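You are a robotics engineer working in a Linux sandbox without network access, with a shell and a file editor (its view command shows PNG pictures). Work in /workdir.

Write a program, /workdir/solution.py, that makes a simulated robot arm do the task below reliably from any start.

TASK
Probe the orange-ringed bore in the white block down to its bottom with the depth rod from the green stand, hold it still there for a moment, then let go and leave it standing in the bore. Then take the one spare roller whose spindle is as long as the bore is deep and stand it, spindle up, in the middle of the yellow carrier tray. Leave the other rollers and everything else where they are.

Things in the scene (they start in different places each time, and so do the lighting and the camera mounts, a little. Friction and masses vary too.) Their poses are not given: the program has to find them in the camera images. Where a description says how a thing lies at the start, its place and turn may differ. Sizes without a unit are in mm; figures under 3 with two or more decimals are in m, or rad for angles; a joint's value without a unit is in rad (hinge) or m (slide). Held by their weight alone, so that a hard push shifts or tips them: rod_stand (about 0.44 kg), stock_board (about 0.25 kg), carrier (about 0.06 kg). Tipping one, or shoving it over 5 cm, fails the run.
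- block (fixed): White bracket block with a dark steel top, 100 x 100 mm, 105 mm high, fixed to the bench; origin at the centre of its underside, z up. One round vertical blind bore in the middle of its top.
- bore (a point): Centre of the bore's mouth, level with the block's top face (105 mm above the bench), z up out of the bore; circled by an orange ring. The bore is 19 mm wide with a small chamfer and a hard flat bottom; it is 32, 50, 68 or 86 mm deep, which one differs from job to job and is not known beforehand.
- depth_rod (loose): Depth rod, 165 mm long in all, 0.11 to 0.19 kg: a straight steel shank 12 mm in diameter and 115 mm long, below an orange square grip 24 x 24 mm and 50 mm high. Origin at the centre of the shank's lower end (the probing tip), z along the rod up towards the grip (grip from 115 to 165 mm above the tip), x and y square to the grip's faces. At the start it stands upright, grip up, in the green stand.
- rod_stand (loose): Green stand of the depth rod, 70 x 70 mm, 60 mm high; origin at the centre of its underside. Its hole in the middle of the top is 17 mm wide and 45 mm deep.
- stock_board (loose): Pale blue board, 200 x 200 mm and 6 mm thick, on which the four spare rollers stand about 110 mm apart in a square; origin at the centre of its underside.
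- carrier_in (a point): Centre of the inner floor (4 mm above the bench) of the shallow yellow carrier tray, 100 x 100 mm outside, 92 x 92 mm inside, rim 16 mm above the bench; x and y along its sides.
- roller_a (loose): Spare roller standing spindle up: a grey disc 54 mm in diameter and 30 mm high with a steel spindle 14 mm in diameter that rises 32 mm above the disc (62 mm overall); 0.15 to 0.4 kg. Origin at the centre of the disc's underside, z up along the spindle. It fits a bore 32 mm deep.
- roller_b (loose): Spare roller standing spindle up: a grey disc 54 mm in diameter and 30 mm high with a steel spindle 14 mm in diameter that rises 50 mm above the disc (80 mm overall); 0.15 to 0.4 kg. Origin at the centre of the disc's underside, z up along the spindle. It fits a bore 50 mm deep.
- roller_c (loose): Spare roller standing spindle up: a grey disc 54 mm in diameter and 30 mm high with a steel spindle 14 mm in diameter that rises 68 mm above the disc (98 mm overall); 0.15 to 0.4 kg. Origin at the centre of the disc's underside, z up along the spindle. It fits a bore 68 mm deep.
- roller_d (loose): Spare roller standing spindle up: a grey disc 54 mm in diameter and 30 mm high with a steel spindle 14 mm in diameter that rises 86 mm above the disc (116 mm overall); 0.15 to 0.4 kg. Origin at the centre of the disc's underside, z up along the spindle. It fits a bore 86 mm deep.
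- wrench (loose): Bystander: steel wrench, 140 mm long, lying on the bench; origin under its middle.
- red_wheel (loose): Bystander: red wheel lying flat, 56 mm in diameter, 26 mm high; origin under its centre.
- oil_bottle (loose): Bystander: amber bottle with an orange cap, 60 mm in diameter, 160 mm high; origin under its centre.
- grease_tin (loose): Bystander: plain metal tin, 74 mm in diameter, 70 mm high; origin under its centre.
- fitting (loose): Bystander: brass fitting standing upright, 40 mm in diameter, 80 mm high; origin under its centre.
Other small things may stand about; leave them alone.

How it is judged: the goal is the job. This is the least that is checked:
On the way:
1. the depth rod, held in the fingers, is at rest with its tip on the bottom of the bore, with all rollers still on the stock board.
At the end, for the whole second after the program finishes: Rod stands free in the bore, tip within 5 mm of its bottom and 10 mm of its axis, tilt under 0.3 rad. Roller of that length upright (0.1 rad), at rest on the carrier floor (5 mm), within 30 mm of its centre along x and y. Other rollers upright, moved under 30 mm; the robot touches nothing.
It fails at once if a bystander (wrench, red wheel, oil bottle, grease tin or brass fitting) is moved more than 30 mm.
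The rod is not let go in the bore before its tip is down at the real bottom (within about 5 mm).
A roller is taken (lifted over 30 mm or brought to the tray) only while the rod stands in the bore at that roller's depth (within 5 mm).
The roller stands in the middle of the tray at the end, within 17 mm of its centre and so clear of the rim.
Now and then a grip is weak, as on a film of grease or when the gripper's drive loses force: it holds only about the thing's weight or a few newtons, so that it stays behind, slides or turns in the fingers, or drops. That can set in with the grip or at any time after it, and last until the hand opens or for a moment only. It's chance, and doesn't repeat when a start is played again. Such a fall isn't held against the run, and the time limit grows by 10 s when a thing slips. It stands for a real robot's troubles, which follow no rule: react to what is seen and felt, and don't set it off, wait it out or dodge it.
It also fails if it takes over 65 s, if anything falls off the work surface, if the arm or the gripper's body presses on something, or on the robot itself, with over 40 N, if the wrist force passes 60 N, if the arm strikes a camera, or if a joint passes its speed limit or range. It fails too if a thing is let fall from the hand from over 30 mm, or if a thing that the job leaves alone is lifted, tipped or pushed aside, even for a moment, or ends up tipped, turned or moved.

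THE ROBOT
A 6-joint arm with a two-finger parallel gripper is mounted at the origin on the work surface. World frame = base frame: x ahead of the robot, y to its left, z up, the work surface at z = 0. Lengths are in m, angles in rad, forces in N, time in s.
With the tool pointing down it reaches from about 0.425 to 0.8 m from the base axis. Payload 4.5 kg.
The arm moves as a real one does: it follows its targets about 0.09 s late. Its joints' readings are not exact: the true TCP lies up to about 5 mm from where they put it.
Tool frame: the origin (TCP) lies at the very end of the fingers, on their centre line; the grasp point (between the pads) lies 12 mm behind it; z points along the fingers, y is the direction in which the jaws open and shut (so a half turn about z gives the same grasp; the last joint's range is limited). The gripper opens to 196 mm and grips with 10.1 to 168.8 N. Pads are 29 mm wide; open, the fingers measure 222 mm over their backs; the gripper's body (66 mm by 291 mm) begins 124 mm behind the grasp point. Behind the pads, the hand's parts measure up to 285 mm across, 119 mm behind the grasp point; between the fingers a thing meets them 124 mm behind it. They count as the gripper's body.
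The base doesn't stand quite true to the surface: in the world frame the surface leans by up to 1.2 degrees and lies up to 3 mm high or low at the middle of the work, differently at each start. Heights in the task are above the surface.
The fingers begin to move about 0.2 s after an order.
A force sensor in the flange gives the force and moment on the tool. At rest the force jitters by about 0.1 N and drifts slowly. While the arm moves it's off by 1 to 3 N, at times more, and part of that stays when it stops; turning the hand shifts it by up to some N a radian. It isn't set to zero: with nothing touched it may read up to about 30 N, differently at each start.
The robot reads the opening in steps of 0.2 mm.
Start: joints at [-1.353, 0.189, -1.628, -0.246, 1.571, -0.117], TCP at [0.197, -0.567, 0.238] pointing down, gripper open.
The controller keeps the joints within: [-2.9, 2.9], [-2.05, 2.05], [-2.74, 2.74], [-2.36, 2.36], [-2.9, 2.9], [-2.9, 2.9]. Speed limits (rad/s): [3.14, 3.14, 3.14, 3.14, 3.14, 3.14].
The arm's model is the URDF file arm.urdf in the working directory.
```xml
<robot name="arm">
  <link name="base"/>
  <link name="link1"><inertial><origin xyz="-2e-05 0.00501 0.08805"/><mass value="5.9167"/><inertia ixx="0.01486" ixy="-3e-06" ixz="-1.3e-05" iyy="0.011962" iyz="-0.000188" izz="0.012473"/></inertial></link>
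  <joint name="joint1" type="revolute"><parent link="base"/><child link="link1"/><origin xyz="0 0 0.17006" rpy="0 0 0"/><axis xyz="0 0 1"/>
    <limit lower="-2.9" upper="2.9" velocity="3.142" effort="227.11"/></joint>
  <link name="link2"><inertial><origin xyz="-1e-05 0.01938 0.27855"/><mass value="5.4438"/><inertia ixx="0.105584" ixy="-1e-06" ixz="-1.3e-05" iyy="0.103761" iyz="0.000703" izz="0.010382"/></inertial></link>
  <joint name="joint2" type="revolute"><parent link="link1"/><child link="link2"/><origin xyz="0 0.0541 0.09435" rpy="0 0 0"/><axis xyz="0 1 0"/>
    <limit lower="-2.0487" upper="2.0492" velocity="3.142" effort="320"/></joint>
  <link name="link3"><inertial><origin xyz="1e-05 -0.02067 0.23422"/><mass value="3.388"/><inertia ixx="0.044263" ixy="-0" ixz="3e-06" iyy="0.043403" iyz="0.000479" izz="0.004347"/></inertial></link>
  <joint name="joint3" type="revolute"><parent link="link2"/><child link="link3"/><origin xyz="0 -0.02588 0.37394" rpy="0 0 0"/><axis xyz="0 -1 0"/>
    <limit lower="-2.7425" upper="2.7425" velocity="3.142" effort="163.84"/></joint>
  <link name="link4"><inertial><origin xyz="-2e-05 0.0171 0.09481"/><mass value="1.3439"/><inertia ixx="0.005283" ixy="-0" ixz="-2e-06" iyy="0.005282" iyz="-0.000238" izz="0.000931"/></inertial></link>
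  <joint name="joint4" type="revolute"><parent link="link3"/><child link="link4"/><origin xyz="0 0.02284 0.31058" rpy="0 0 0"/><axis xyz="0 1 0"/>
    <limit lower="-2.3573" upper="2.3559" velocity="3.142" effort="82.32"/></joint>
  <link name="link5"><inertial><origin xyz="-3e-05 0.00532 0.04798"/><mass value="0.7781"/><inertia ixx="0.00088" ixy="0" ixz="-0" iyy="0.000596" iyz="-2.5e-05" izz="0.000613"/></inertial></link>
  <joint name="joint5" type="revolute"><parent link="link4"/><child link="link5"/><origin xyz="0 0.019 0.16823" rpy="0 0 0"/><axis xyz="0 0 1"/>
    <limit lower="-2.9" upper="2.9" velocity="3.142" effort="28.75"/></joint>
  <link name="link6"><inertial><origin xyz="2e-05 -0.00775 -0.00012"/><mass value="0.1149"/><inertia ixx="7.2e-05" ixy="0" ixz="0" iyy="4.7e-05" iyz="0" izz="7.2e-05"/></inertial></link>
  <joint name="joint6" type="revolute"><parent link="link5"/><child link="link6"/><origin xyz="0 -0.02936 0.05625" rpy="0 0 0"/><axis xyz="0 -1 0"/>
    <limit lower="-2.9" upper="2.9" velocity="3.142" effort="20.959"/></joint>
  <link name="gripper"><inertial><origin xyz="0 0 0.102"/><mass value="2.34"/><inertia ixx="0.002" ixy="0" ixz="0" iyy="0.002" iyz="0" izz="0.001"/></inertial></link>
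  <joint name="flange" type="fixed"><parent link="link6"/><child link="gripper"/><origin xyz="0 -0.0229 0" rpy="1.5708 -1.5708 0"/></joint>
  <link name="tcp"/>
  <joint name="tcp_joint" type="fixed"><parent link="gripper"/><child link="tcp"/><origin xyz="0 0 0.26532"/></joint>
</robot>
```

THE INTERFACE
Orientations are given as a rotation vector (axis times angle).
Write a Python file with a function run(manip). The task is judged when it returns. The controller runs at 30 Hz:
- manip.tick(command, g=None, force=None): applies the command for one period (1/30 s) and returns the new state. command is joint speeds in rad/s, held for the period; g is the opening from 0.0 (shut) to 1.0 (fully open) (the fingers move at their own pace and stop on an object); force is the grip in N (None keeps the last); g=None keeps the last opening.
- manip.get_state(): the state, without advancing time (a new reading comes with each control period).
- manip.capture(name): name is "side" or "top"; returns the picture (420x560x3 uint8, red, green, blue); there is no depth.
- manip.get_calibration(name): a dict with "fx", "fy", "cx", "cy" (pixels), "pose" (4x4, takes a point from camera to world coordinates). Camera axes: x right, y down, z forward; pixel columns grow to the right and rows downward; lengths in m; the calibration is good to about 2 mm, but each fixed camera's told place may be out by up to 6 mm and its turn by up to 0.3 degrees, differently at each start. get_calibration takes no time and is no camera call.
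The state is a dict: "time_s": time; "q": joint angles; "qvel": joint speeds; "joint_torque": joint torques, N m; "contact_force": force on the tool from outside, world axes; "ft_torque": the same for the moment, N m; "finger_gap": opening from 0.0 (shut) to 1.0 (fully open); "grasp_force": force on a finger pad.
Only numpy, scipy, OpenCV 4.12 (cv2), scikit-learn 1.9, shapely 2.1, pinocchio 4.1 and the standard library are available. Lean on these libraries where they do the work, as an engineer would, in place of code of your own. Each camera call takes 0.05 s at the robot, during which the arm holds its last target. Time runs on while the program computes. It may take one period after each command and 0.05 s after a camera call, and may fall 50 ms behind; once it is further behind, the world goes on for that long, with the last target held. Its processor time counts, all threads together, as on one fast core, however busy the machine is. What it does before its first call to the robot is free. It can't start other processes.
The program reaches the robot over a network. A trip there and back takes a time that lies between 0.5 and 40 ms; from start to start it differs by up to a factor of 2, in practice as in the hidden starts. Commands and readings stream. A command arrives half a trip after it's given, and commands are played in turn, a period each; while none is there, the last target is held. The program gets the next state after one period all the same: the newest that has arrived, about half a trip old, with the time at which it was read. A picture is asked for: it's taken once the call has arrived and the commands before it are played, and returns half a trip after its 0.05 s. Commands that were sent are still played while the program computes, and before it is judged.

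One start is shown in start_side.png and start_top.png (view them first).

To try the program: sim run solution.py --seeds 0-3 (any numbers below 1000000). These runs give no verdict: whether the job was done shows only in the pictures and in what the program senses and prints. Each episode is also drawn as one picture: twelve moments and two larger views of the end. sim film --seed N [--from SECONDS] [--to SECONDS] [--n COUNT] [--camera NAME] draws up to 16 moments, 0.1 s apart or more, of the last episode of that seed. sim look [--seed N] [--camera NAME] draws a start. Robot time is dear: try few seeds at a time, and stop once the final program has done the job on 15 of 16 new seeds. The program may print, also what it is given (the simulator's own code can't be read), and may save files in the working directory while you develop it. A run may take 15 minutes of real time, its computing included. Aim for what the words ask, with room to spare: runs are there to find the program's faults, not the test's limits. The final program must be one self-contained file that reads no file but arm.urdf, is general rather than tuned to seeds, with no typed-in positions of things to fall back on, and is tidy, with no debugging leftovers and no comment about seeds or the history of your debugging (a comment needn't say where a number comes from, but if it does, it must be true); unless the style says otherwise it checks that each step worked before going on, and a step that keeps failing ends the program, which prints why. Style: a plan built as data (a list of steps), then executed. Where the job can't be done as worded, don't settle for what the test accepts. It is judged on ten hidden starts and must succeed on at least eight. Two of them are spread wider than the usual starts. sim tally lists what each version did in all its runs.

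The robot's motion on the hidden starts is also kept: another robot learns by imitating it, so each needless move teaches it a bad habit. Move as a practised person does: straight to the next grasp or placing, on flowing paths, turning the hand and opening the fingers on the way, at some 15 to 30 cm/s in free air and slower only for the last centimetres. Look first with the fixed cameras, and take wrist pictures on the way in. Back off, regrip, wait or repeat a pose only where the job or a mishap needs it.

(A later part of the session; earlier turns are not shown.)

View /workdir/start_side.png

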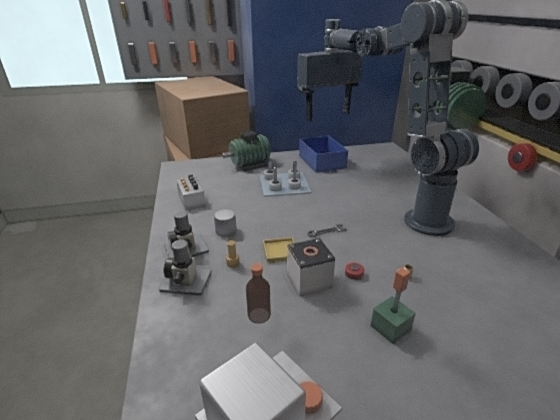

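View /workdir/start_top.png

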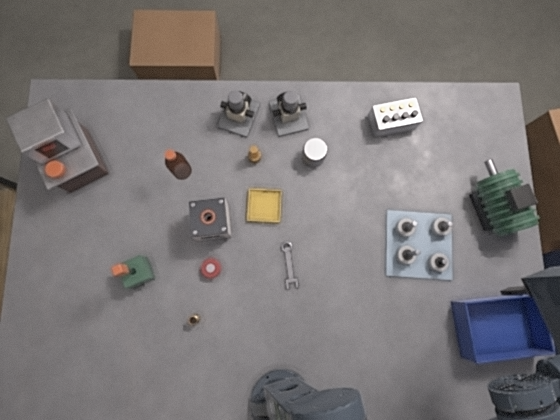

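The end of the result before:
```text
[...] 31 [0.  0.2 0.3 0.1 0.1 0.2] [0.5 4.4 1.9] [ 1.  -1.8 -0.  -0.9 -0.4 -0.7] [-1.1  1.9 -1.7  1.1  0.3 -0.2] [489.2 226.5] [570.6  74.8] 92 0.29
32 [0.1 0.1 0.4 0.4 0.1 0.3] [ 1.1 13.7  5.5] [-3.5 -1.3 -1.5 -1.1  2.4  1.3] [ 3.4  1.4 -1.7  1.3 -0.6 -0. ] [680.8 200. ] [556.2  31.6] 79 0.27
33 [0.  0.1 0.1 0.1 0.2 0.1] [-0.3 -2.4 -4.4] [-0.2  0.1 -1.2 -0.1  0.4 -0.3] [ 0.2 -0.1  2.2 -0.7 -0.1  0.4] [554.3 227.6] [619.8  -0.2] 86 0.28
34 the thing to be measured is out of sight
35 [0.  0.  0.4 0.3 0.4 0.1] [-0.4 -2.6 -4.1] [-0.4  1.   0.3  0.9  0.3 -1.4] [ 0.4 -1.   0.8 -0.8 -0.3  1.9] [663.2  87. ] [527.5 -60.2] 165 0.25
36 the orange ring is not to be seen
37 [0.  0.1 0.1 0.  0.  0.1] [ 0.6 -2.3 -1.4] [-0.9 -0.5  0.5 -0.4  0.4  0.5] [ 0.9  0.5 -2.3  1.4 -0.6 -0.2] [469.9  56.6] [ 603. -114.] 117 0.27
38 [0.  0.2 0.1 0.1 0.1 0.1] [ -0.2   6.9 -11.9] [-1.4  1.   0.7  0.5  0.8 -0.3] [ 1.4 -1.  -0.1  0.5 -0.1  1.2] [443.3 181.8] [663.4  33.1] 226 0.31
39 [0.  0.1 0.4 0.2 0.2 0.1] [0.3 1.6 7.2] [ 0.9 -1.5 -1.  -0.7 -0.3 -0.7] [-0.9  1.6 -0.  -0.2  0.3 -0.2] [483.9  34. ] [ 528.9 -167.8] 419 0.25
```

```bash
cd /workdir; python - <<'E'
s=open('base.txt').read()
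s=s.replace('''    def misfit(s):
        return patch.misfit(stack([patch.cover(outer + s), patch.cover(inner + s)]))

    shift, _ = refine(misfit, shift)
''','''    u, v = (patch.pixels - camera.project(centre) - shift).T / 4

    def misfit(s):
        top, orange, bore = stack([patch.cover(outer + s), patch.cover(inner + s)])
        wall = patch.cover(mouth + s)    # unevenly lit
        return patch.misfit([top, orange, bore, wall, wall * u, wall * v])

    shift, _ = refine(misfit, shift)
''')
s=s.replace('''    outer, inner, plate = (camera.project(disc(centre, r)) for r in (RING_RADIUS, RING_HOLE, 0.032))''','''    plate, outer, inner, mouth = (camera.project(disc(centre, r)) for r in (0.032, RING_RADIUS, RING_HOLE, BORE_RADIUS))''')
s=s.replace("BLOCK_TOP, RING_RADIUS, RING_HOLE = 0.105, 0.020, 0.0134","BLOCK_TOP, BORE_RADIUS, RING_RADIUS, RING_HOLE = 0.105, 0.0095, 0.020, 0.0134")
s=s.replace("hidden)\n\n    u, v","hidden)\n    u, v")
s=s.replace('''            stand = cylinder(centre * (1, 1, 0), STAND_WIDTH / 2, STAND_TOP)
            green = sum(np.mean(greenness(Patch(images[name], [camera.project(stand)], 0.1).values) > 6)
''','''            stand = np.vstack([cylinder(centre * (1, 1, 0), r, STAND_TOP) for r in STAND_WIDTH * np.array([0.2, 0.3, 0.4])])
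            green = sum(np.mean(greenness(values_at(images[name], camera.project(stand))) > 6)
''')
s=s.replace("def values_at(image, pixels, shifts):","def values_at(image, pixels, shifts=np.zeros((1, 2))):").replace("camera.project(bench), np.zeros((1, 2)))","camera.project(bench))")
s=s.replace("    if score < 15 or","    print('ring',score,quality)\n    if score < 15 or")
open('base.txt','w').write(s)
E
cat base.txt job.txt > solution.py; OMP_NUM_THREADS=1 python off.py > /tmp/o; grep ring /tmp/o | sort -k2 -n | head -5;grep ring /tmp/o | sort -k3 -n | head -5; grep -v ring /tmp/o | cut -c1-60 | grep -v '^[0-9]* \[0\.'; sed -i "/print('ring'/d" base.txt;cat base.txt job.txt > solution.py
cat > dev.py <<'E'
import sys,time,traceback; sys.path.insert(0,'/workdir')
import numpy as np
import solution as S
from rec import Rec
np.set_printoptions(precision=1,suppress=True,linewidth=200)
def run(m):
    m=Rec(m)
    def wrap(step):
        def act(job):
            m.notes.append(('step',step.name,len(m.ticks))); print('%5.1f'%job.arm.state['time_s'],step.name)
            return step.action(job)
        return step._replace(action=act)
    keep=S.PLAN[:],S.Survey.sight,S.fit_held_rod,S.fit_fingers
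    S.PLAN[:]=[wrap(s) for s in S.PLAN]
    def sight(self,cam,loc,pix,spread=0.35):
        pre=self.camera(cam).project(loc());r=keep[1](self,cam,loc,pix,spread)
        if m.ticks: print('      sight',r,(pix-pre).ravel(),'sd',np.ravel(spread),'post',(pix-self.camera(cam).project(loc())).ravel())
        return r
    def spy(f):
        def g(*a,**k):
            r=f(*a,**k);m.notes.append((f.__name__,a,k,r));return r
        return g
    S.Survey.sight=sight;S.fit_held_rod=spy(keep[2]);S.fit_fingers=spy(keep[3])
    try: S.run(m)
    except Exception as e: print(traceback.format_exc()[-900:])
    finally:
        S.PLAN[:],S.Survey.sight,S.fit_held_rod,S.fit_fingers=keep
        m.dump()
E
sim run dev.py --seeds 0
```

```text
36 the orange ring is not to be seen
5 the orange ring is not to be seen
ring 74.96278381347656 0.8544276570271521
ring 78.11923217773438 0.8658209214425412
ring 78.92754364013672 0.9154087855934492
36 the orange ring is not to be seen
5 the orange ring is not to be seen
ring 120.89582824707031 0.41712282125545697
ring 95.83332824707031 0.44321701731182694
ring 74.96278381347656 0.8544276570271521
seed 0: ran (23.61 s, 0.19 s of it while the program computed)
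  peaks (forces smoothed over 0.04 s; joint_speed as a share of its limit): {'wrist_N': 12.65, 'joint_speed': 0.22}
  printed:
      0.0 look over the bench
      0.0 grasp the rod
          sight True [-0.9 -0.9] sd [0.3 0.3] post [-0.  -0.1]
      6.2 carry the rod
          sight True [-0.5  0.1 -1.7  0.2 -0.9  1.1] sd [0.3 0.3 0.3 0.4 0.3 0.5] post [ 0.1  0.1 -0.4 -0.2  0.1  0.4]
      8.3 probe
     12.7 read
          sight True [ 0.  -0.1 -0.4 -0. ] sd [0.3 0.3 0.3 0.4] post [ 0.1 -0.1 -0.3 -0. ]
    The rod stops 66.0 mm deep: the bore is 68 mm.
     13.8 leave rod
     14.1 choose
    margin 210.32587875792615
     14.1 grasp roller
    stands -0.011999999999999969 57.411869465982655 0.006000000000000047
     18.0 carry roller
    landing 0.0005370819690874995
     21.2 leave roller
    log /workdir/logs/20688098819.pkl
seed 0 drawn, picture: /workdir/pics/film_42_0.png
1 run
```

View /workdir/pics/film_42_0.png

```bash
cd /workdir; cat > an.py <<'E'
from load import crop,save,proj
from ex1 import fk
import sys,pickle,glob,numpy as np,cv2
import solution as S
def get(n): return pickle.load(open(glob.glob('logs/*%s.pkl'%n)[0],'rb'))
def plot(L,f):
    T=L['ticks'];t=np.array([x[3]['time_s'] for x in T]);P=np.array([fk(x[3]['q']).translation for x in T])
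    F=np.array([x[3]['contact_force'] for x in T]);F=F-F[min(len(F)-1,180)]
    v=np.r_[0,np.linalg.norm(np.diff(P,axis=0),axis=1)/np.maximum(np.diff(t),1e-2)]
    rows=[([F[:,0],F[:,1],F[:,2]],-10,16,2,'F'),([P[:,2],v],0,.4,.05,'z,v'),([[x[3]['finger_gap']*196 for x in T],[x[3]['grasp_force'] for x in T]],0,70,10,'gap,gf')]
    W=1900;H=330;im=np.full((H*3,W,3),255,np.uint8)
    X=lambda t_:(t_/t[-1]*(W-50)+45)
    for r,(ys,lo,hi,st,nm) in enumerate(rows):
        Y=lambda y:(r+1)*H-10-(np.clip(y,lo,hi)-lo)/(hi-lo)*(H-20)
        for g in np.arange(lo,hi+1e-9,st): cv2.line(im,(40,int(Y(g))),(W,int(Y(g))),(220,)*3);cv2.putText(im,'%g'%round(g,2),(0,int(Y(g))+4),0,.4,(0,0,0))
        for y,c in zip(ys,[(255,0,0),(0,160,0),(0,0,255)]): cv2.polylines(im,[np.c_[X(t),Y(np.array(y))].astype(np.int32)],False,c,1,cv2.LINE_AA)
    for s in range(int(t[-1])+1): cv2.putText(im,str(s),(int(X(s)),H+5),0,.4,(0,0,0))
    for n in L['notes']:
        if n[0]=='step' and n[2]<len(t): x=int(X(t[n[2]]));cv2.line(im,(x,0),(x,3*H),(150,)*3);cv2.putText(im,n[1][:16],(x,15),0,.4,(0,0,0))
    save(f,im)
def fits(L):
    out=[]
    for n in L['notes']:
        if n[0]=='step':continue
        im,bg,cam,hand,gap=n[1][:5];pix=np.atleast_2d(n[3][0]);c=cam.project(hand.translation)+(0,16)
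        o=np.clip(crop(im,c,45,5),0,255).astype(np.uint8)[:,75:375].copy()
        def draw(p,col): cv2.polylines(o,[cv2.convexHull(((p-c+45)*5-(75,0)).astype(np.int32))],True,col,1)
        for f in S.finger_outlines(cam,hand,gap): draw(f+pix[0]-cam.project(hand.translation),(0,255,0))
        if len(pix)>1:
            ce,tu=n[1][5:7];draw(cam.project(S.box(ce,tu,S.GRIP_SIZE))+pix[1]-cam.project(ce),(0,255,255))
        if len(pix)>2:
            tip=ce-.14*tu[:,2];draw(cam.project(S.disc(tip,.006,tu))+pix[2]-cam.project(tip),(255,0,0))
        out.append(o)
    return out
if __name__=='__main__':
    Ls=[get(n) for n in sys.argv[1:]];plot(Ls[0],'/tmp/p.png')
    o=sum([fits(L) for L in Ls],[]);o+=[o[0]*0]*(-len(o)%6)
    save('/tmp/f.png',np.vstack([np.hstack(o[i:i+6]) for i in range(0,len(o),6)]))
E
python an.py 20688098819
```

View /tmp/p.png

View /tmp/f.png

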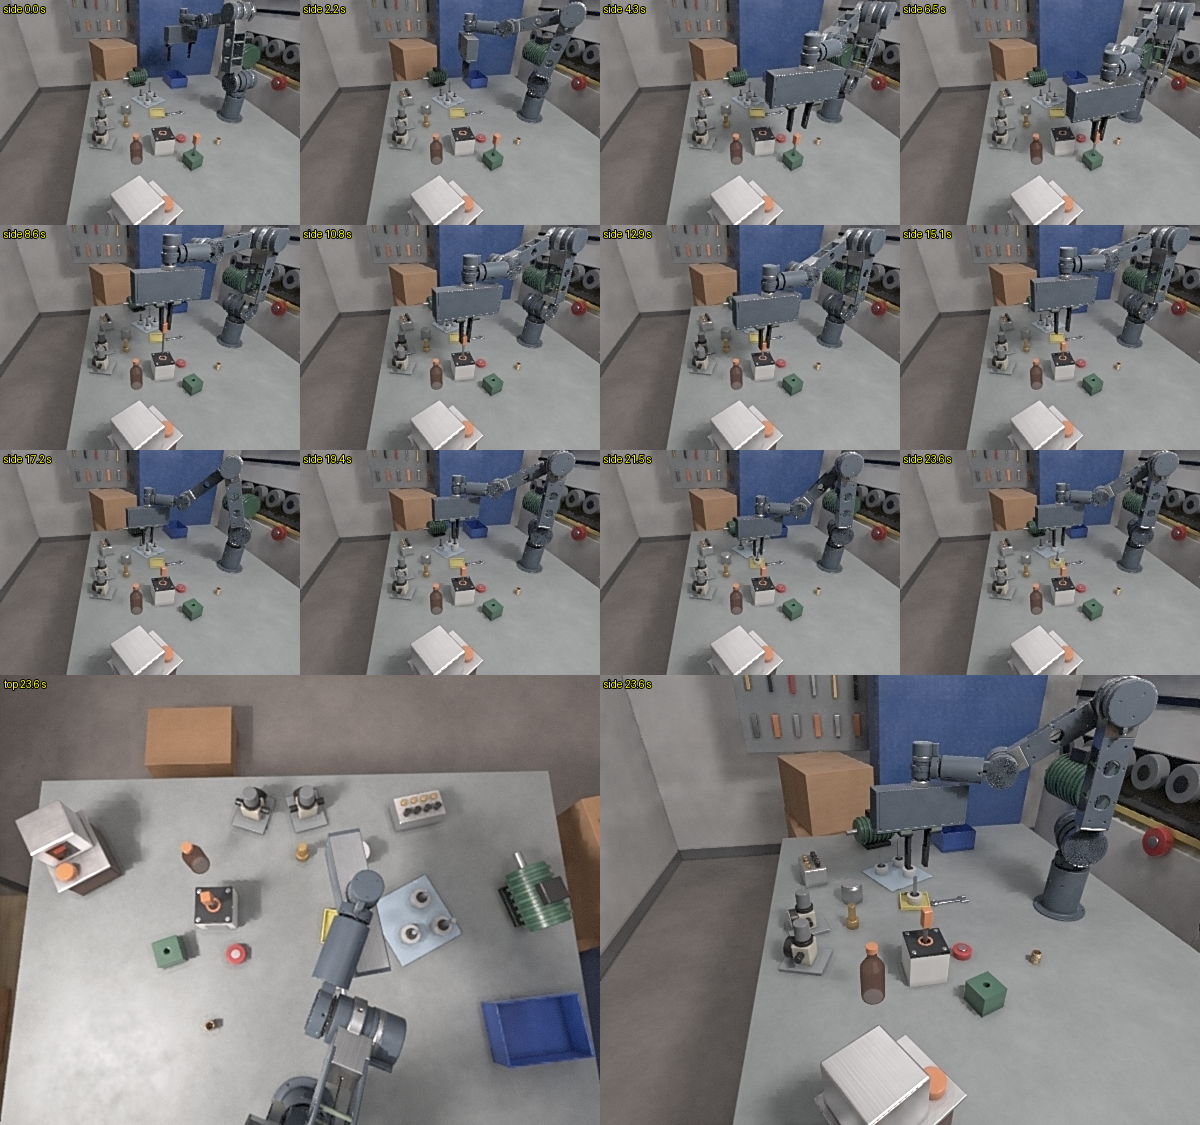

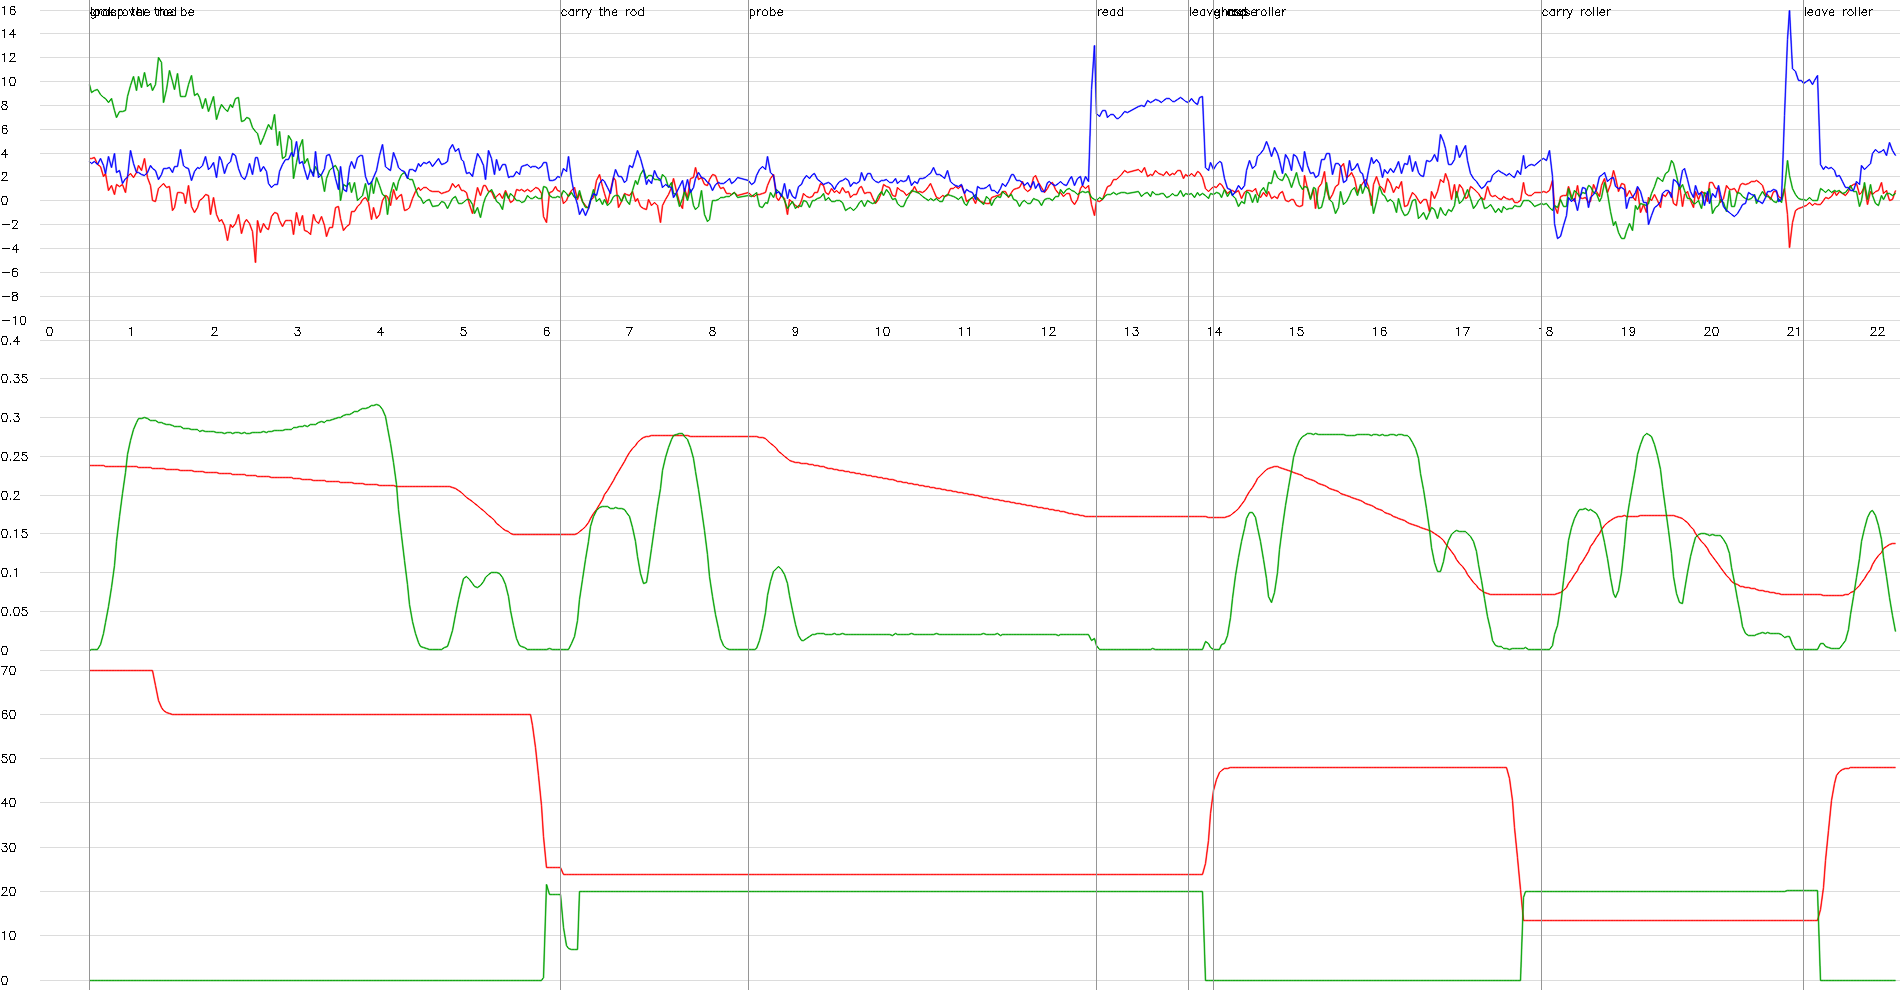

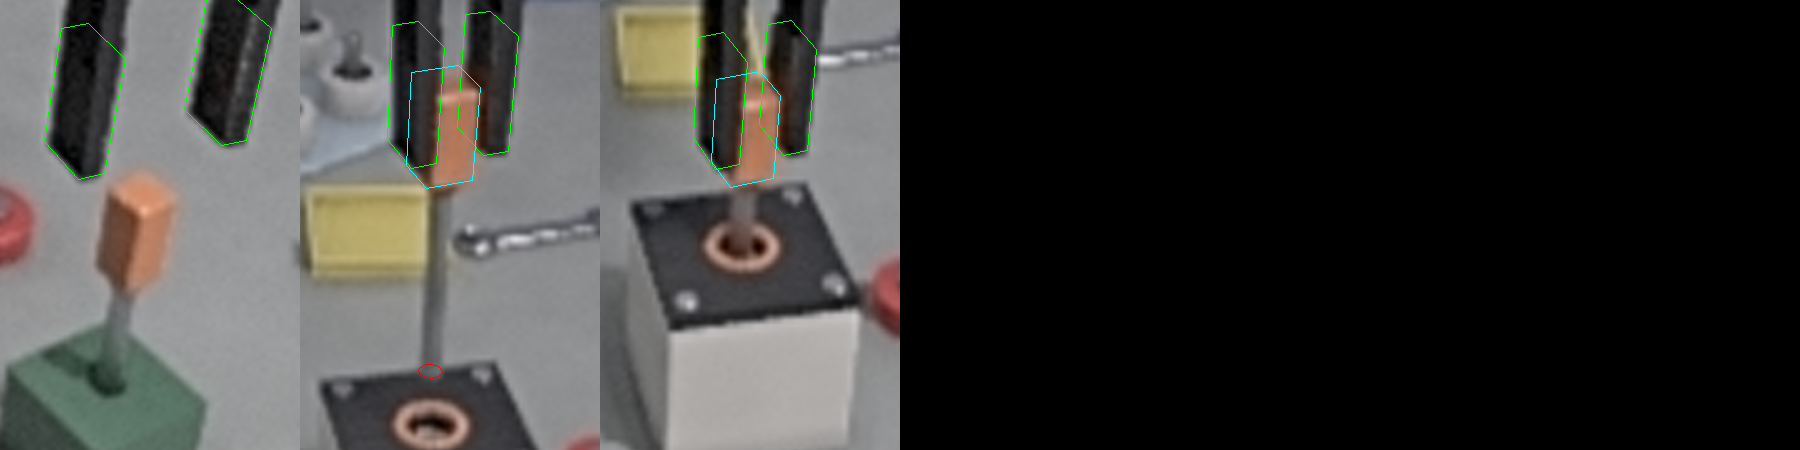

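```bash
cd /workdir; python - <<'E'
s=open('base.txt').read()
def rep(a,b):
    global s
    assert a in s,a
    s=s.replace(a,b)
rep('''    contrast = plan.around(middle).min(0) - np.maximum(plan.around(0.028).max(0), plan.values)
''','''    contrast = plan.around(middle).min(0) - np.maximum(plan.around(0.025).max(0), plan.values)
''')
rep('''    (score, centre), = plan.peaks(np.minimum(contrast, 4 * red_all_round), 1)
    pixel, quality = fit_ring(image, camera, centre, 1)
    if score < 15 or quality < 0.5:
''','''    candidates = plan.peaks(np.minimum(contrast, 4 * red_all_round), 3)
    fits = [fit_ring(image, camera, centre, 1) for score, centre in candidates if score > max(15, candidates[0][0] / 2)]
    pixel, quality = max(fits, key=lambda fit: fit[1], default=(None, 0))
    if quality < 0.6:
''')
rep("0.28, 0.18, 0.10, 0.02 ","0.27, 0.17, 0.10, 0.025 ")
rep("TOUCH_FORCE, BUMP_FORCE = 3.5, 12.0","DRAG_FORCE, TOUCH_FORCE, BUMP_FORCE = 2.2, 6.0, 12.0   # N")
rep("maxlen=4","maxlen=8")
rep('''    def tare(self):
        self.zero = np.mean(self.forces, 0)
''','''    @property
    def steady_force(self):
        return np.median(self.forces, 0) - self.zero

    def tare(self):
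        self.zero = np.mean(list(self.forces)[-4:], 0)
''')
rep('''def hub_contrast(''','''def locate_grip(images, cameras, guesses):
    """Of some places, the one most orange in both pictures; and how orange it is in the worse of them."""
    orange = [values_at(cv2.blur(orangeness(images[name]), (7, 7)), camera.project(guesses))[0]
              for name, camera in cameras.items()]
    best = np.argmax(np.prod(orange, 0))
    return guesses[best], np.min(orange, 0)[best]


def triangulate(cameras, pixels):
    rays = [(camera.place, unit(camera.at_height(pixels[name], 0) - camera.place)) for name, camera in cameras.items()]
    across = [np.eye(3) - np.outer(ray, ray) for _, ray in rays]
    return np.linalg.solve(sum(across), sum(a @ place for a, (place, _) in zip(across, rays)))


def hub_contrast(''')
open('base.txt','w').write(s)

s=open('job.txt').read()
rep('''        self.rod_turn = None             # axes of the rod where it waits to be grasped
        self.rod_in_hand = None          # its axes in the tool frame, as grasped
''','''        self.rod_seat = None             # (thing, height): where on the bench the free rod's grip belongs
        self.rod_turn = None             # the free rod's axes
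        self.rod_in_hand = None          # its axes in the tool frame, as grasped
''')
rep("self.roller, self.roller_floor = None, BOARD_TOP","self.roller = None               # the chosen roller's name in the survey")
rep("self.length_costs = None\n        self.dep","self.length_costs = None         # one for each of ORDERS\n        self.in_tray = False\n        self.dep")
rep('''        self.rod_turn = frame(survey.up, about_z(spin)[:, 1])
        self.rod_site = lambda: survey.point("stand", STAND_FLOOR + TIP_TO_GRIP) + survey["rod"]
''','''        self.rod_seat, self.rod_turn = ("stand", STAND_FLOOR + TIP_TO_GRIP), frame(survey.up, about_z(spin)[:, 1])

    def rod_site(self):
        """The centre of the free rod's grip."""
        return self.survey.point(*self.rod_seat) + self.survey["rod"]
''')
rep('''        """Measure how the rod sits in the fingers, which shows whether it has slid."""''','''        """Measure how the rod sits in the fingers. Returns how far it has slid up, or None if it is not seen."""''')
rep("np.arange(-0.040, 0.070, 0.002), [near_finger])","np.arange(-0.040, 0.064, 0.002), [near_finger])")
rep('''            raise Setback("the rod is not to be seen in the fingers")
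        if abs(slide) > 0.005:''','''            print("The grip is not to be seen between the fingers; going by feel.")
            return None
        if abs(slide) > 0.005:''')
rep('''            survey.sight("side", points, pixels, spread)

''','''            survey.sight("side", points, pixels, spread)
        return slide

''')
rep('''        self.reach_in([Leg(tcp(-0.005), CLOSING_IN, blend=0.012), Leg(tcp(ROD_BITE), CLOSING_IN)])
''','''        self.reach_in([Leg(tcp(ROD_BITE), CLOSING_IN)])
''')
s=s[:s.index("    def carry_rod")]+'''    def carry_rod(self):
        """Lift and carry so high that the tip clears stand and block even if the grip slides to the fingertips."""
        arm, survey = self.arm, self.survey
        if self.rod_seat[0] == "bore":
            return
        height = ROD_BITE + 0.003
        place, turn = self.over_bore(height)
        lift = max(0.0, height + self.tip_depth())
        arm.move([Leg(arm.pose().translation + lift * survey.up, VERTICAL, blend=0.04), Leg(place, TRAVEL, turn)])
        arm.settle()
        self.sight_held_rod(with_tip=True)

    def probe_bore(self):
        """Feel for the bottom. Where the tip lands on the rim instead, try the places round about."""
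        arm, survey = self.arm, self.survey
        along = unit((survey.point("bore", 0) - survey.camera("side").place) * (1, 1, 0))
        across = np.cross(along, UP)
        arm.tare()
        if self.tip_depth() > DEPTHS[0] / 2:
            self.press_home([], np.zeros(3))
            return
        for far, sideways in RIM_SEARCH:
            aside = far * along + sideways * across
            entry, turn = self.over_bore(0.005, aside)
            legs = [Leg(entry, CLOSING_IN, turn, blend=0.003)]
            if self.tip_depth() > -0.004:
                rise = (self.tip_depth() + 0.005) * survey.up
                arm.move([Leg(arm.pose().translation + rise, CLOSING_IN)])
                arm.tare()
            self.press_home(legs, aside)
            if self.tip_depth() > DEPTHS[0] / 2:
                return
            print("The tip came down on the rim of the bore.")
        raise Setback("the tip does not find the bore")

    def press_home(self, legs, aside):
        """Go down until the rod bears on something: firmly, or lightly while it slides up a weak grip."""
        arm = self.arm

        def felt():
            if self.tip_depth() < -0.004:
                return arm.force[2] > BUMP_FORCE
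            return arm.force[2] > TOUCH_FORCE or arm.steady_force[2] > DRAG_FORCE

        for _ in range(8):
            bottom, turn = self.over_bore(-DEPTHS[-1] - 0.010, aside)
            stopped = arm.move(legs + [Leg(bottom, FEELING, turn)], felt, yielding=True)
            firm = arm.force[2] > TOUCH_FORCE
            arm.wait(0.2)
            if firm and self.tip_depth() < DEPTHS[0] / 2 or arm.force[2] > TOUCH_FORCE - 1.5:
                return
            if (self.sight_held_rod(with_tip=False) or 0) > 0.005:
                return
            if not stopped:
                break
            print("soft stop", arm.force, self.tip_depth())
            legs, aside = [], (self.tip() - self.survey.point("bore", BLOCK_TOP - self.tip_depth()))
            if not firm:
                arm.tare()
        raise Setback("no bottom is felt")

    def read_depth(self):
        """Hold the rod still on the bottom, and read the depth from where its grip is seen to be."""
        arm, survey = self.arm, self.survey
        arm.wait(0.2)
        self.sight_held_rod(with_tip=False)
        if self.length_costs is None:
            self.length_costs = sum(spindle_costs(self.first_pictures[name], camera, self.hubs(), self.hub_pixels[name])
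                                    for name, camera in self.cameras().items())
        arm.wait(0.7)
        arm.check_hold()
        depth = self.tip_depth()
        self.depth = np.argmin(np.abs(DEPTHS - depth))
        if abs(depth - DEPTHS[self.depth]) > 0.006:
            raise Setback(f"the rod has stopped {depth * 1000:.0f} mm deep, where no bottom can be")
        print(f"The rod stops {depth * 1000:.1f} mm deep: the bore is {DEPTHS[self.depth] * 1000:.0f} mm.")
        survey.observe(lambda: self.tip() - survey.point("bore", BLOCK_TOP - DEPTHS[self.depth]),
                       np.zeros(3), [0.0025, 0.0025, 0.001])

    def leave_rod(self):
        arm = self.arm
        hand = arm.pose()
        top = self.held_rod().act(GRIP_HEIGHT / 2 * UP)
        clear = hand.rotation[:, 2] @ (hand.translation - top) + 0.045
        arm.release(ROD_OPENING)
        self.departure = [Leg(hand.translation - clear * hand.rotation[:, 2], VERTICAL, blend=0.035)]

    def standing_rod(self, images, seat, heights, reach):
        """The centre and spin of the grip, if it is seen above the stand or the bore."""
        guesses = np.array([self.survey.point(seat, height) + (*shift, 0)
                            for height in heights for shift in shifts_within(reach, 0.005)])
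        cameras = self.cameras()
        centre, orange = locate_grip(images, cameras, guesses)
        if orange < 25:
            return None
        pixels, spin, _ = fit_grip(images, cameras, centre, LEVEL, 2)
        return triangulate(cameras, pixels), spin

    def rod_in_bore(self, images):
        return self.standing_rod(images, "bore", BLOCK_TOP + TIP_TO_GRIP - np.arange(0.02, 0.1, 0.006), 0.035)

    def seat_rod(self, seat, height, pivot, centre, jaws):
        """Note a rod that stands in a hole, leaning from a pivot towards where its grip is seen."""
        survey = self.survey
        self.rod_seat, self.rod_turn = (seat, height), frame(centre - survey.point(seat, pivot), jaws)
        survey.assume("rod", centre - survey.point(seat, height), 0.002)

    def step_aside(self, azimuth):
        """Take the empty hand out of the top camera's way."""
        arm, survey = self.arm, self.survey
        hand = arm.pose(arm.target)
        swing = azimuth - np.arctan2(hand.translation[1], hand.translation[0])
        jaws = about_z(swing) @ hand.rotation[:, 1]
        rise = max(0.0, 0.27 - hand.translation[2])
        arm.move([Leg(hand.translation + rise * UP, VERTICAL, blend=0.03),
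                  Leg(0.55 * about_z(azimuth)[:, 0] + 0.27 * UP, TRAVEL, frame(-survey.up, jaws))])
        self.departure = []
        return {name: self.picture(name, 2) for name in ("top", "side")}

    def find_rod(self):
        """After a miss or a slip: the rod is in its stand, in the bore, or down on the bench."""
        arm, survey = self.arm, self.survey
        arm.release(ROD_OPENING)
        height, pivot = STAND_FLOOR + TIP_TO_GRIP, (STAND_FLOOR + STAND_TOP) / 2
        home, hand = survey.point("stand", height), arm.pose()
        if np.linalg.norm((hand.translation - home)[:2]) < 0.03:
            rise = (home - hand.translation)[2] + GRIP_HEIGHT
            if rise > 0.005:
                arm.move([Leg(hand.translation + rise * UP, VERTICAL)])
            side = {"side": survey.camera("side")}
            pixels, _, quality = fit_grip({"side": self.picture("side", 2)}, side, home, self.rod_turn, 7)
            centre = side["side"].at_height(pixels["side"], home[2])
            print("refind", quality, centre - home)
            if quality > 0.7 and np.linalg.norm(centre - home) < 0.018:
                return self.seat_rod("stand", height, pivot, centre, self.rod_turn[:, 1])
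        images = self.step_aside(-0.25)
        if found := self.rod_in_bore(images):
            centre, spin = found
            height = survey.height_of(centre)
            return self.seat_rod("bore", height, (height - TIP_TO_GRIP + BLOCK_TOP) / 2, centre, about_z(spin)[:, 1])
        if found := self.standing_rod(images, "stand", [height], 0.02):
            centre, spin = found
            return self.seat_rod("stand", height, pivot, centre, about_z(spin)[:, 1])
        raise Setback("the rod has fallen over")

    # -- the roller

    def choose_roller(self):
        """Go by the pictures; where they leave a doubt, feel how tall the likeliest spindle is."""
        for _ in DEPTHS:
            costs = np.array([self.length_costs[ORDERS[:, k] == self.depth].min() for k in range(len(DEPTHS))])
            best, next_best = np.argsort(costs)[:2]
            self.roller = ("roller", best)
            print("margin", costs[next_best] - costs[best])
            if costs[next_best] - costs[best] > CLEAR_MARGIN:
                return
            print("The pictures leave the spindle's length in doubt; feeling for it.")
            self.length_costs = self.length_costs + 1e3 * (ORDERS[:, best] != self.feel_spindle())
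        raise Setback("no roller of that length can be made out")

    def feel_spindle(self):
        arm, survey = self.arm, self.survey

        def over(length):
            return survey.point(self.roller, BOARD_TOP + DISC_HEIGHT + length)

        self.approach_roller([Leg(over(DEPTHS[-1] + 0.010), CLOSING_IN)], 0.0)
        arm.tare()
        if not arm.move([Leg(over(DEPTHS[0] - 0.010), FEELING)], lambda: arm.force[2] > TOUCH_FORCE):
            raise Setback("there is no spindle under the fingers")
        arm.wait(0.1)
        length = survey.height_of(arm.pose().translation) - BOARD_TOP - DISC_HEIGHT
        print("felt", length)
        arm.move([Leg(over(length + 0.012), CLOSING_IN)])
        arm.release(ROLLER_OPENING)
        self.departure = [Leg(over(DEPTHS[-1] + 0.030), VERTICAL, blend=0.01)]
        return np.argmin(np.abs(DEPTHS - length))

    def approach_roller(self, descent, opening):
        """Fly in over all spindles, with the hand turned so that its body stays clear of the standing rod."""
        arm, survey = self.arm, self.survey
        hand = arm.pose(arm.target)
        heading = np.arctan2(hand.rotation[1, 1], hand.rotation[0, 1])
        over = survey.point(self.roller, BOARD_TOP + DISC_HEIGHT + DEPTHS[-1] + 0.035)
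        tray = survey.point("tray", BOARD_TOP + DISC_HEIGHT + DEPTHS[-1])

        def clearance(turn):
            offsets = np.array([survey.point("bore", 0) - place for place in (over, tray)]) @ turn[:, :2]
            return np.linalg.norm(np.maximum(np.abs(offsets) - BODY_HALF, 0), axis=1).min()

        if np.linalg.norm((hand.translation - over)[:2]) < 0.012:
            route = descent
        else:
            for change in sorted(np.arange(-12, 13) * np.pi / 12, key=abs):
                turn = survey.pointing_down(heading + change)
                route = self.departure + [Leg(over, TRAVEL, turn, blend=0.045)] + descent
                if clearance(turn) > 0.055 and arm.joints_after(route + [Leg(tray, TRAVEL)]) is not None:
                    break
            else:
                raise Setback("the roller is out of the arm's reach")
        self.departure = []

        def bumped():
            place = arm.pose().translation
            if np.linalg.norm((place - over)[:2]) < 0.15:
                arm.opening = opening
            if np.linalg.norm((place - over)[:2]) > 0.012:
                arm.tare()
            return arm.force[2] > BUMP_FORCE

        arm.tare()
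        if arm.move(route, stop=bumped):
            raise Setback("the fingers bumped into something")

    def grasp_height(self):
        """The height of the TCP above the underside of the roller."""
        return DISC_HEIGHT + max(DEPTHS[self.depth] - SPINDLE_BITE, 0.009)

    def grasp_roller(self):
        if self.in_tray:
            return
        self.approach_roller([Leg(self.survey.point(self.roller, BOARD_TOP + self.grasp_height()), VERTICAL)],
                             ROLLER_OPENING)
        self.arm.close()
        found = self.rod_in_bore({name: self.picture(name) for name in ("top", "side")})
        self.rod_depth_seen = found and BLOCK_TOP + TIP_TO_GRIP - self.survey.height_of(found[0])
        print("stands", found and (found[0] - self.survey.point("bore", BLOCK_TOP + TIP_TO_GRIP - DEPTHS[self.depth])) * 1000)
        self.arm.grasp(2 * SPINDLE_RADIUS)

    def confirm_rod(self):
        """No roller may be lifted unless the rod was seen standing at that roller's depth."""
        if not self.rod_depth_seen or abs(self.rod_depth_seen - DEPTHS[self.depth]) > 0.009:
            raise Setback("the rod does not stand in the bore at the depth that was read")

    def carry_roller(self):
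        """Lift the roller over whatever may be in the way, and lower it until the tray bears it."""
        arm, survey = self.arm, self.survey
        if self.in_tray:
            return
        start, end = survey[self.roller], survey["tray"]
        way = np.linspace(start, end, 50)
        tops = [BOARD_TOP + DISC_HEIGHT + DEPTHS[length]
                for k, length in enumerate(ORDERS[np.argmin(self.length_costs)]) if ("roller", k) != self.roller
                and np.linalg.norm(way - survey["roller", k], axis=1).min() < 2 * DISC_RADIUS + 0.01]
        clutter = CLUTTER_TOP if np.linalg.norm(end - start) > TRAY_WIDTH / 2 else TRAY_FLOOR
        height = max(tops + [clutter]) + SPINDLE_BITE + self.grasp_height()
        landing = TRAY_FLOOR + self.grasp_height()
        place = arm.pose(arm.target).translation
        lift = height - survey.height_of(place)
        legs = [Leg(place + lift * survey.up, VERTICAL, blend=0.35 * lift),
                Leg(survey.point("tray", height), TRAVEL, blend=0.045),
                Leg(survey.point("tray", landing + 0.010), VERTICAL, blend=0.003),
                Leg(survey.point("tray", landing - 0.016), FEELING)]

        def over_tray():
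            place = arm.pose().translation
            return np.linalg.norm(place - survey.point("tray", survey.height_of(place))) < 0.006

        def borne():
            if not over_tray():
                arm.tare()
            low = survey.height_of(arm.pose().translation) < landing + 0.009
            return arm.force[2] > (TOUCH_FORCE if low else BUMP_FORCE)

        arm.tare()
        touched = arm.move(legs, borne)
        arm.wait(0.1)
        print("landing", touched, survey.height_of(arm.pose().translation) - landing)
        if not over_tray():
            raise Setback("the roller ran into something on the way")

    def leave_roller(self):
        """Let go, draw back, and see that the roller stands in the middle, unless the block hides it."""
        arm, survey = self.arm, self.survey
        if self.in_tray:
            return
        arm.release(ROLLER_OPENING)
        arm.move([Leg(arm.pose().translation + (SPINDLE_BITE + 0.04) * survey.up, VERTICAL)])
        camera, hub = survey.camera("side"), survey.point("tray", TRAY_FLOOR + DISC_HEIGHT)
        block = cylinder(survey.point("bore", 0), 0.072, BLOCK_TOP)
        rod = cylinder(survey.point("bore", BLOCK_TOP), 0.03, SHANK_LENGTH + GRIP_HEIGHT - DEPTHS[self.depth])
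        if any(depth_inside(camera.project(disc(hub, DISC_RADIUS)), camera.project(thing)).max() > 0 for thing in (block, rod)):
            print("hidden")
            return
        pixel, = fit_hubs(self.picture("side"), camera, [hub], 6)
        off = np.linalg.norm(camera.at_height(pixel, hub[2]) - hub)
        print(f"The roller is seen {off * 1000:.0f} mm from the middle of the tray.")
        if off > CENTRED:
            raise Setback("the roller does not stand in the middle of the tray")

    def find_roller(self):
        """After a miss or a slip. A roller lost at the very start of the lift is back where it stood."""
        arm, survey = self.arm, self.survey
        arm.release(ROLLER_OPENING)
        place = arm.pose().translation
        lift = place - survey.point(self.roller, BOARD_TOP + self.grasp_height())
        if np.linalg.norm(lift[:2]) < 0.008 and 0.01 < lift[2] < 0.075:
            return
        image = self.step_aside(0.55 if np.arctan2(place[1], place[0]) > -0.4 else -1.25)["top"]
        camera, height = survey.camera("top"), TRAY_FLOOR + DISC_HEIGHT
        plan, contrast = hub_contrast(image, camera, survey.point("tray", height)[2])
        others = np.array([survey["roller", k] for k in range(len(DEPTHS)) if ("roller", k) != self.roller])
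        clear = np.linalg.norm(plan.places[..., None, :2] - others, axis=-1).min(-1) > 1.6 * DISC_RADIUS
        near = np.linalg.norm((plan.places - place)[..., :2], axis=-1) < 0.2
        changed = cv2.blur(np.abs(plan.values - PlanView(log_light(self.first_pictures["top"]), camera, plan.places[0, 0, 2]).values), (5, 5))
        own_place = np.linalg.norm(plan.places[..., :2] - survey[self.roller], axis=-1) < 0.02
        (score, hub), = plan.peaks(contrast * (clear & near & ((changed > 0.2) | own_place)), 1)
        print("roller", score, hub * 1000)
        if score < 0.45:
            raise Setback("the roller has fallen over")
        survey.add(self.roller, height, fit_hubs(image, camera, [hub], 1)[0])
        self.in_tray = np.linalg.norm(survey[self.roller] - survey["tray"]) < 0.7 * CENTRED


# ---------------------------------------------------------------- the plan

class Step(NamedTuple):
    name: str
    action: Callable
    search: "Step" = None                # what to do after a setback that leaves the hand empty
    resume: str = None                   # for a search: the step of the plan that follows it
    retry: str = None                    # the step to go back to after another setback, if not this one


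FIND_ROD = Step("find the rod again", Job.find_rod, resume="grasp the rod")
FIND_ROLLER = Step("find the roller again", Job.find_roller, resume="grasp the roller")

PLAN = [
    Step("look over the bench", Job.look_over_bench),
    Step("grasp the rod", Job.grasp_rod, FIND_ROD),
    Step("carry the rod to the bore", Job.carry_rod, FIND_ROD),
    Step("probe the bore", Job.probe_bore, FIND_ROD, retry="carry the rod to the bore"),
    Step("hold still and read the depth", Job.read_depth, FIND_ROD, retry="probe the bore"),
    Step("let go of the rod", Job.leave_rod),
    Step("choose the roller", Job.choose_roller),
    Step("grasp the roller", Job.grasp_roller, FIND_ROLLER),
    Step("confirm that the rod stands", Job.confirm_rod),
    Step("carry the roller to the tray", Job.carry_roller, FIND_ROLLER),
    Step("let go of the roller", Job.leave_roller, FIND_ROLLER),
]


def plan_from(name):
    return PLAN[[step.name for step in PLAN].index(name):]


def run(manip):
    cv2.setNumThreads(1)
    job = Job(pin.buildModelFromUrdf("arm.urdf"), manip)
    steps, setbacks = list(PLAN), Counter()
    while steps:
        step, *steps = steps
        try:
            step.action(job)
        except Setback as setback:
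            setbacks[step.name] += 1
            print(f"Could not {step.name}: {setback}.")
            if setbacks[step.name] >= ATTEMPTS:
                print(f"Stopping: that step has failed {ATTEMPTS} times.")
                return
            if step.search and not job.arm.holding:
                steps = [step.search] + plan_from(step.search.resume)
            else:
                steps = plan_from(step.retry) if step.retry else [step] + steps
    print("Done.")
'''
rep('''    def depart(self):
        legs, self.departure = self.departure, []
        return legs

''','')
rep('''        arm.move(self.easiest([self.departure + [Leg(tcp(-0.025), TRAVEL, turn)] for turn in turns]))
        self.depart()
''','''        arm.move(self.easiest([[Leg(tcp(-0.025), TRAVEL, turn)] for turn in turns]))
''')
open('job.txt','w').write(s)
s=open('base.txt').read()
rep("ATTEMPTS = 3\n",'''CLEAR_MARGIN = 20                        # by how much the chosen roller must fit its length better than the next
CENTRED = 0.012                          # how far from the tray's middle the roller may be seen
ATTEMPTS = 3

# Where to try the tip about the bore's estimated place: along and across the side camera's line of sight.
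RIM_SEARCH = 0.001 * np.array([(0, 0), (6, 0), (-6, 0), (-2, 6), (2, -6), (-5, -6), (5, 6), (12, 0), (-12, 0),
                               (-9, 6), (9, -6), (11, 6), (-11, -6), (-18, 0), (18, 0)])
''')
rep('''    def grasp(self, width):
        self.opening, last = 0.0, np.inf
''','''    def close(self):
        self.opening = 0.0
        self.tick()

    def grasp(self, width):
        self.opening, last = 0.0, np.inf
''')
open('base.txt','w').write(s)
E
cat base.txt job.txt > solution.py; OMP_NUM_THREADS=1 python off.py | cut -c1-60 | grep -v '^[0-9]* \[0\.'; sim run dev.py --seeds 1-4
```

```text
seed 1: ran (21.52 s, 0.34 s of it while the program computed)
  peaks (forces smoothed over 0.04 s; joint_speed as a share of its limit): {'wrist_N': 11.87, 'joint_speed': 0.19}
  printed:
      0.0 look over the bench
      0.0 grasp the rod
          sight True [ 0.9 -1.4] sd [0.3 0.5] post [ 0.1 -0.3]
      6.1 carry the rod to the bore
          sight True [-0.3  1.1 -1.3  0.4  0.3 -0.1] sd [0.3 0.3 0.3 0.3 0.3 0.5] post [-0.   0.3 -0.7  0.1  0.5 -0.3]
      8.1 probe the bore
     10.6 hold still and read the depth
          sight True [ 0.1  0.5 -0.6 -0.1] sd [0.3 0.3 0.3 0.4] post [ 0.1  0.3 -0.4 -0.1]
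    The rod stops 32.4 mm deep: the bore is 32 mm.
     11.6 let go of the rod
     12.0 choose the roller
    margin 139.32587374205855
     12.0 grasp the roller
    stands [ 3.1 -2.2 -2. ]
     16.0 confirm that the rod stands
     16.0 carry the roller to the tray
    landing True 0.0006697419122139864
     19.0 let go of the roller
    The roller is seen 3 mm from the middle of the tray.
    Done.
    log /workdir/logs/20935298486.pkl
seed 2: ran (24.05 s, 0.28 s of it while the program computed)
  peaks (forces smoothed over 0.04 s; joint_speed as a share of its limit): {'wrist_N': 13.33, 'joint_speed': 0.25}
  printed:
      0.0 look over the bench
      0.0 grasp the rod
          sight True [-1.7 -0.3] sd [0.3 0.4] post [-0.1 -0. ]
      6.0 carry the rod to the bore
          sight True [-0.9 -0.3 -0.5 -0.6 -0.3 -1. ] sd [0.3 0.3 0.3 0.3 0.3 0.7] post [-0.3 -0.   0.  -0.   0.1 -0.5]
      8.7 probe the bore
     13.3 hold still and read the depth
          sight True [-0.6 -0.5 -0.4  0.2] sd [0.3 0.3 0.3 0.3] post [-0.4 -0.3 -0.2  0.1]
    The rod stops 86.0 mm deep: the bore is 86 mm.
     14.3 let go of the rod
     14.7 choose the roller
    margin 139.73326595064123
     14.7 grasp the roller
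    stands [ 1.9  0.1 -2.8]
     18.1 confirm that the rod stands
     18.1 carry the roller to the tray
    landing True -0.0008955765125645693
     21.6 let go of the roller
    hidden
    Done.
    log /workdir/logs/20937128039.pkl
seed 3: ran (24.38 s, 0.32 s of it while the program computed)
  peaks (forces smoothed over 0.04 s; joint_speed as a share of its limit): {'wrist_N': 12.66, 'joint_speed': 0.21}
  printed:
      0.0 look over the bench
      0.0 grasp the rod
          sight True [ 0.6 -1.9] sd [0.3 0.3] post [ 0.  -0.2]
      6.3 carry the rod to the bore
          sight True [-0.3 -0.9  0.5 -0.6 -0.7  0.1] sd [0.3 0.3 0.3 0.3 0.3 0.5] post [-0.1 -0.2  0.3 -0.1 -0.3  0.2]
      8.6 probe the bore
     13.2 hold still and read the depth
          sight True [-0.3 -0.6  0.5  0.2] sd [0.3 0.4 0.3 0.3] post [-0.2 -0.5  0.4  0.2]
    The rod stops 86.3 mm deep: the bore is 86 mm.
     14.2 let go of the rod
     14.6 choose the roller
    margin 204.57982066766635
     14.6 grasp the roller
    stands [-0.3 -3.2 -0.9]
     18.3 confirm that the rod stands
     18.3 carry the roller to the tray
    landing True 0.0015306815523202788
     21.9 let go of the roller
    hidden
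    Done.
    log /workdir/logs/20936671285.pkl
seed 4: ran (17.76 s, 0.32 s of it while the program computed)
  peaks (forces smoothed over 0.04 s; joint_speed as a share of its limit): {'wrist_N': 9.27, 'joint_speed': 0.2}
  printed:
      0.0 look over the bench
      0.0 grasp the rod
          sight True [ 0.7 -0.6] sd [0.3 0.4] post [ 0.  -0.1]
      6.3 carry the rod to the bore
    The grip is not to be seen between the fingers; going by feel.
      8.8 probe the bore
     11.4 hold still and read the depth
    The rod has slid by -40 mm in the fingers.
          sight True [-0.3  0.1 -1.6 -0.4] sd [0.3 0.4 0.4 0.4] post [ 0.1  0.1 -0.4 -0.1]
    The rod stops 71.1 mm deep: the bore is 68 mm.
     12.4 let go of the rod
     12.8 choose the roller
    margin 135.54233754715506
     12.8 grasp the roller
    stands [ 11.9 -25.5 -24.5]
     16.5 confirm that the rod stands
    Could not confirm that the rod stands: the rod does not stand in the bore at the depth that was read.
     16.5 confirm that the rod stands
    Could not confirm that the rod stands: the rod does not stand in the bore at the depth that was read.
     16.5 confirm that the rod stands
    Could not confirm that the rod stands: the rod does not stand in the bore at the depth that was read.
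    Stopping: that step has failed 3 times.
    log /workdir/logs/20932236064.pkl
seed 1 drawn, picture: /workdir/pics/film_46_1.png
seed 2 drawn, picture: /workdir/pics/film_46_2.png
seed 3 drawn, picture: /workdir/pics/film_46_3.png
seed 4 drawn, picture: /workdir/pics/film_46_4.png
4 run
```

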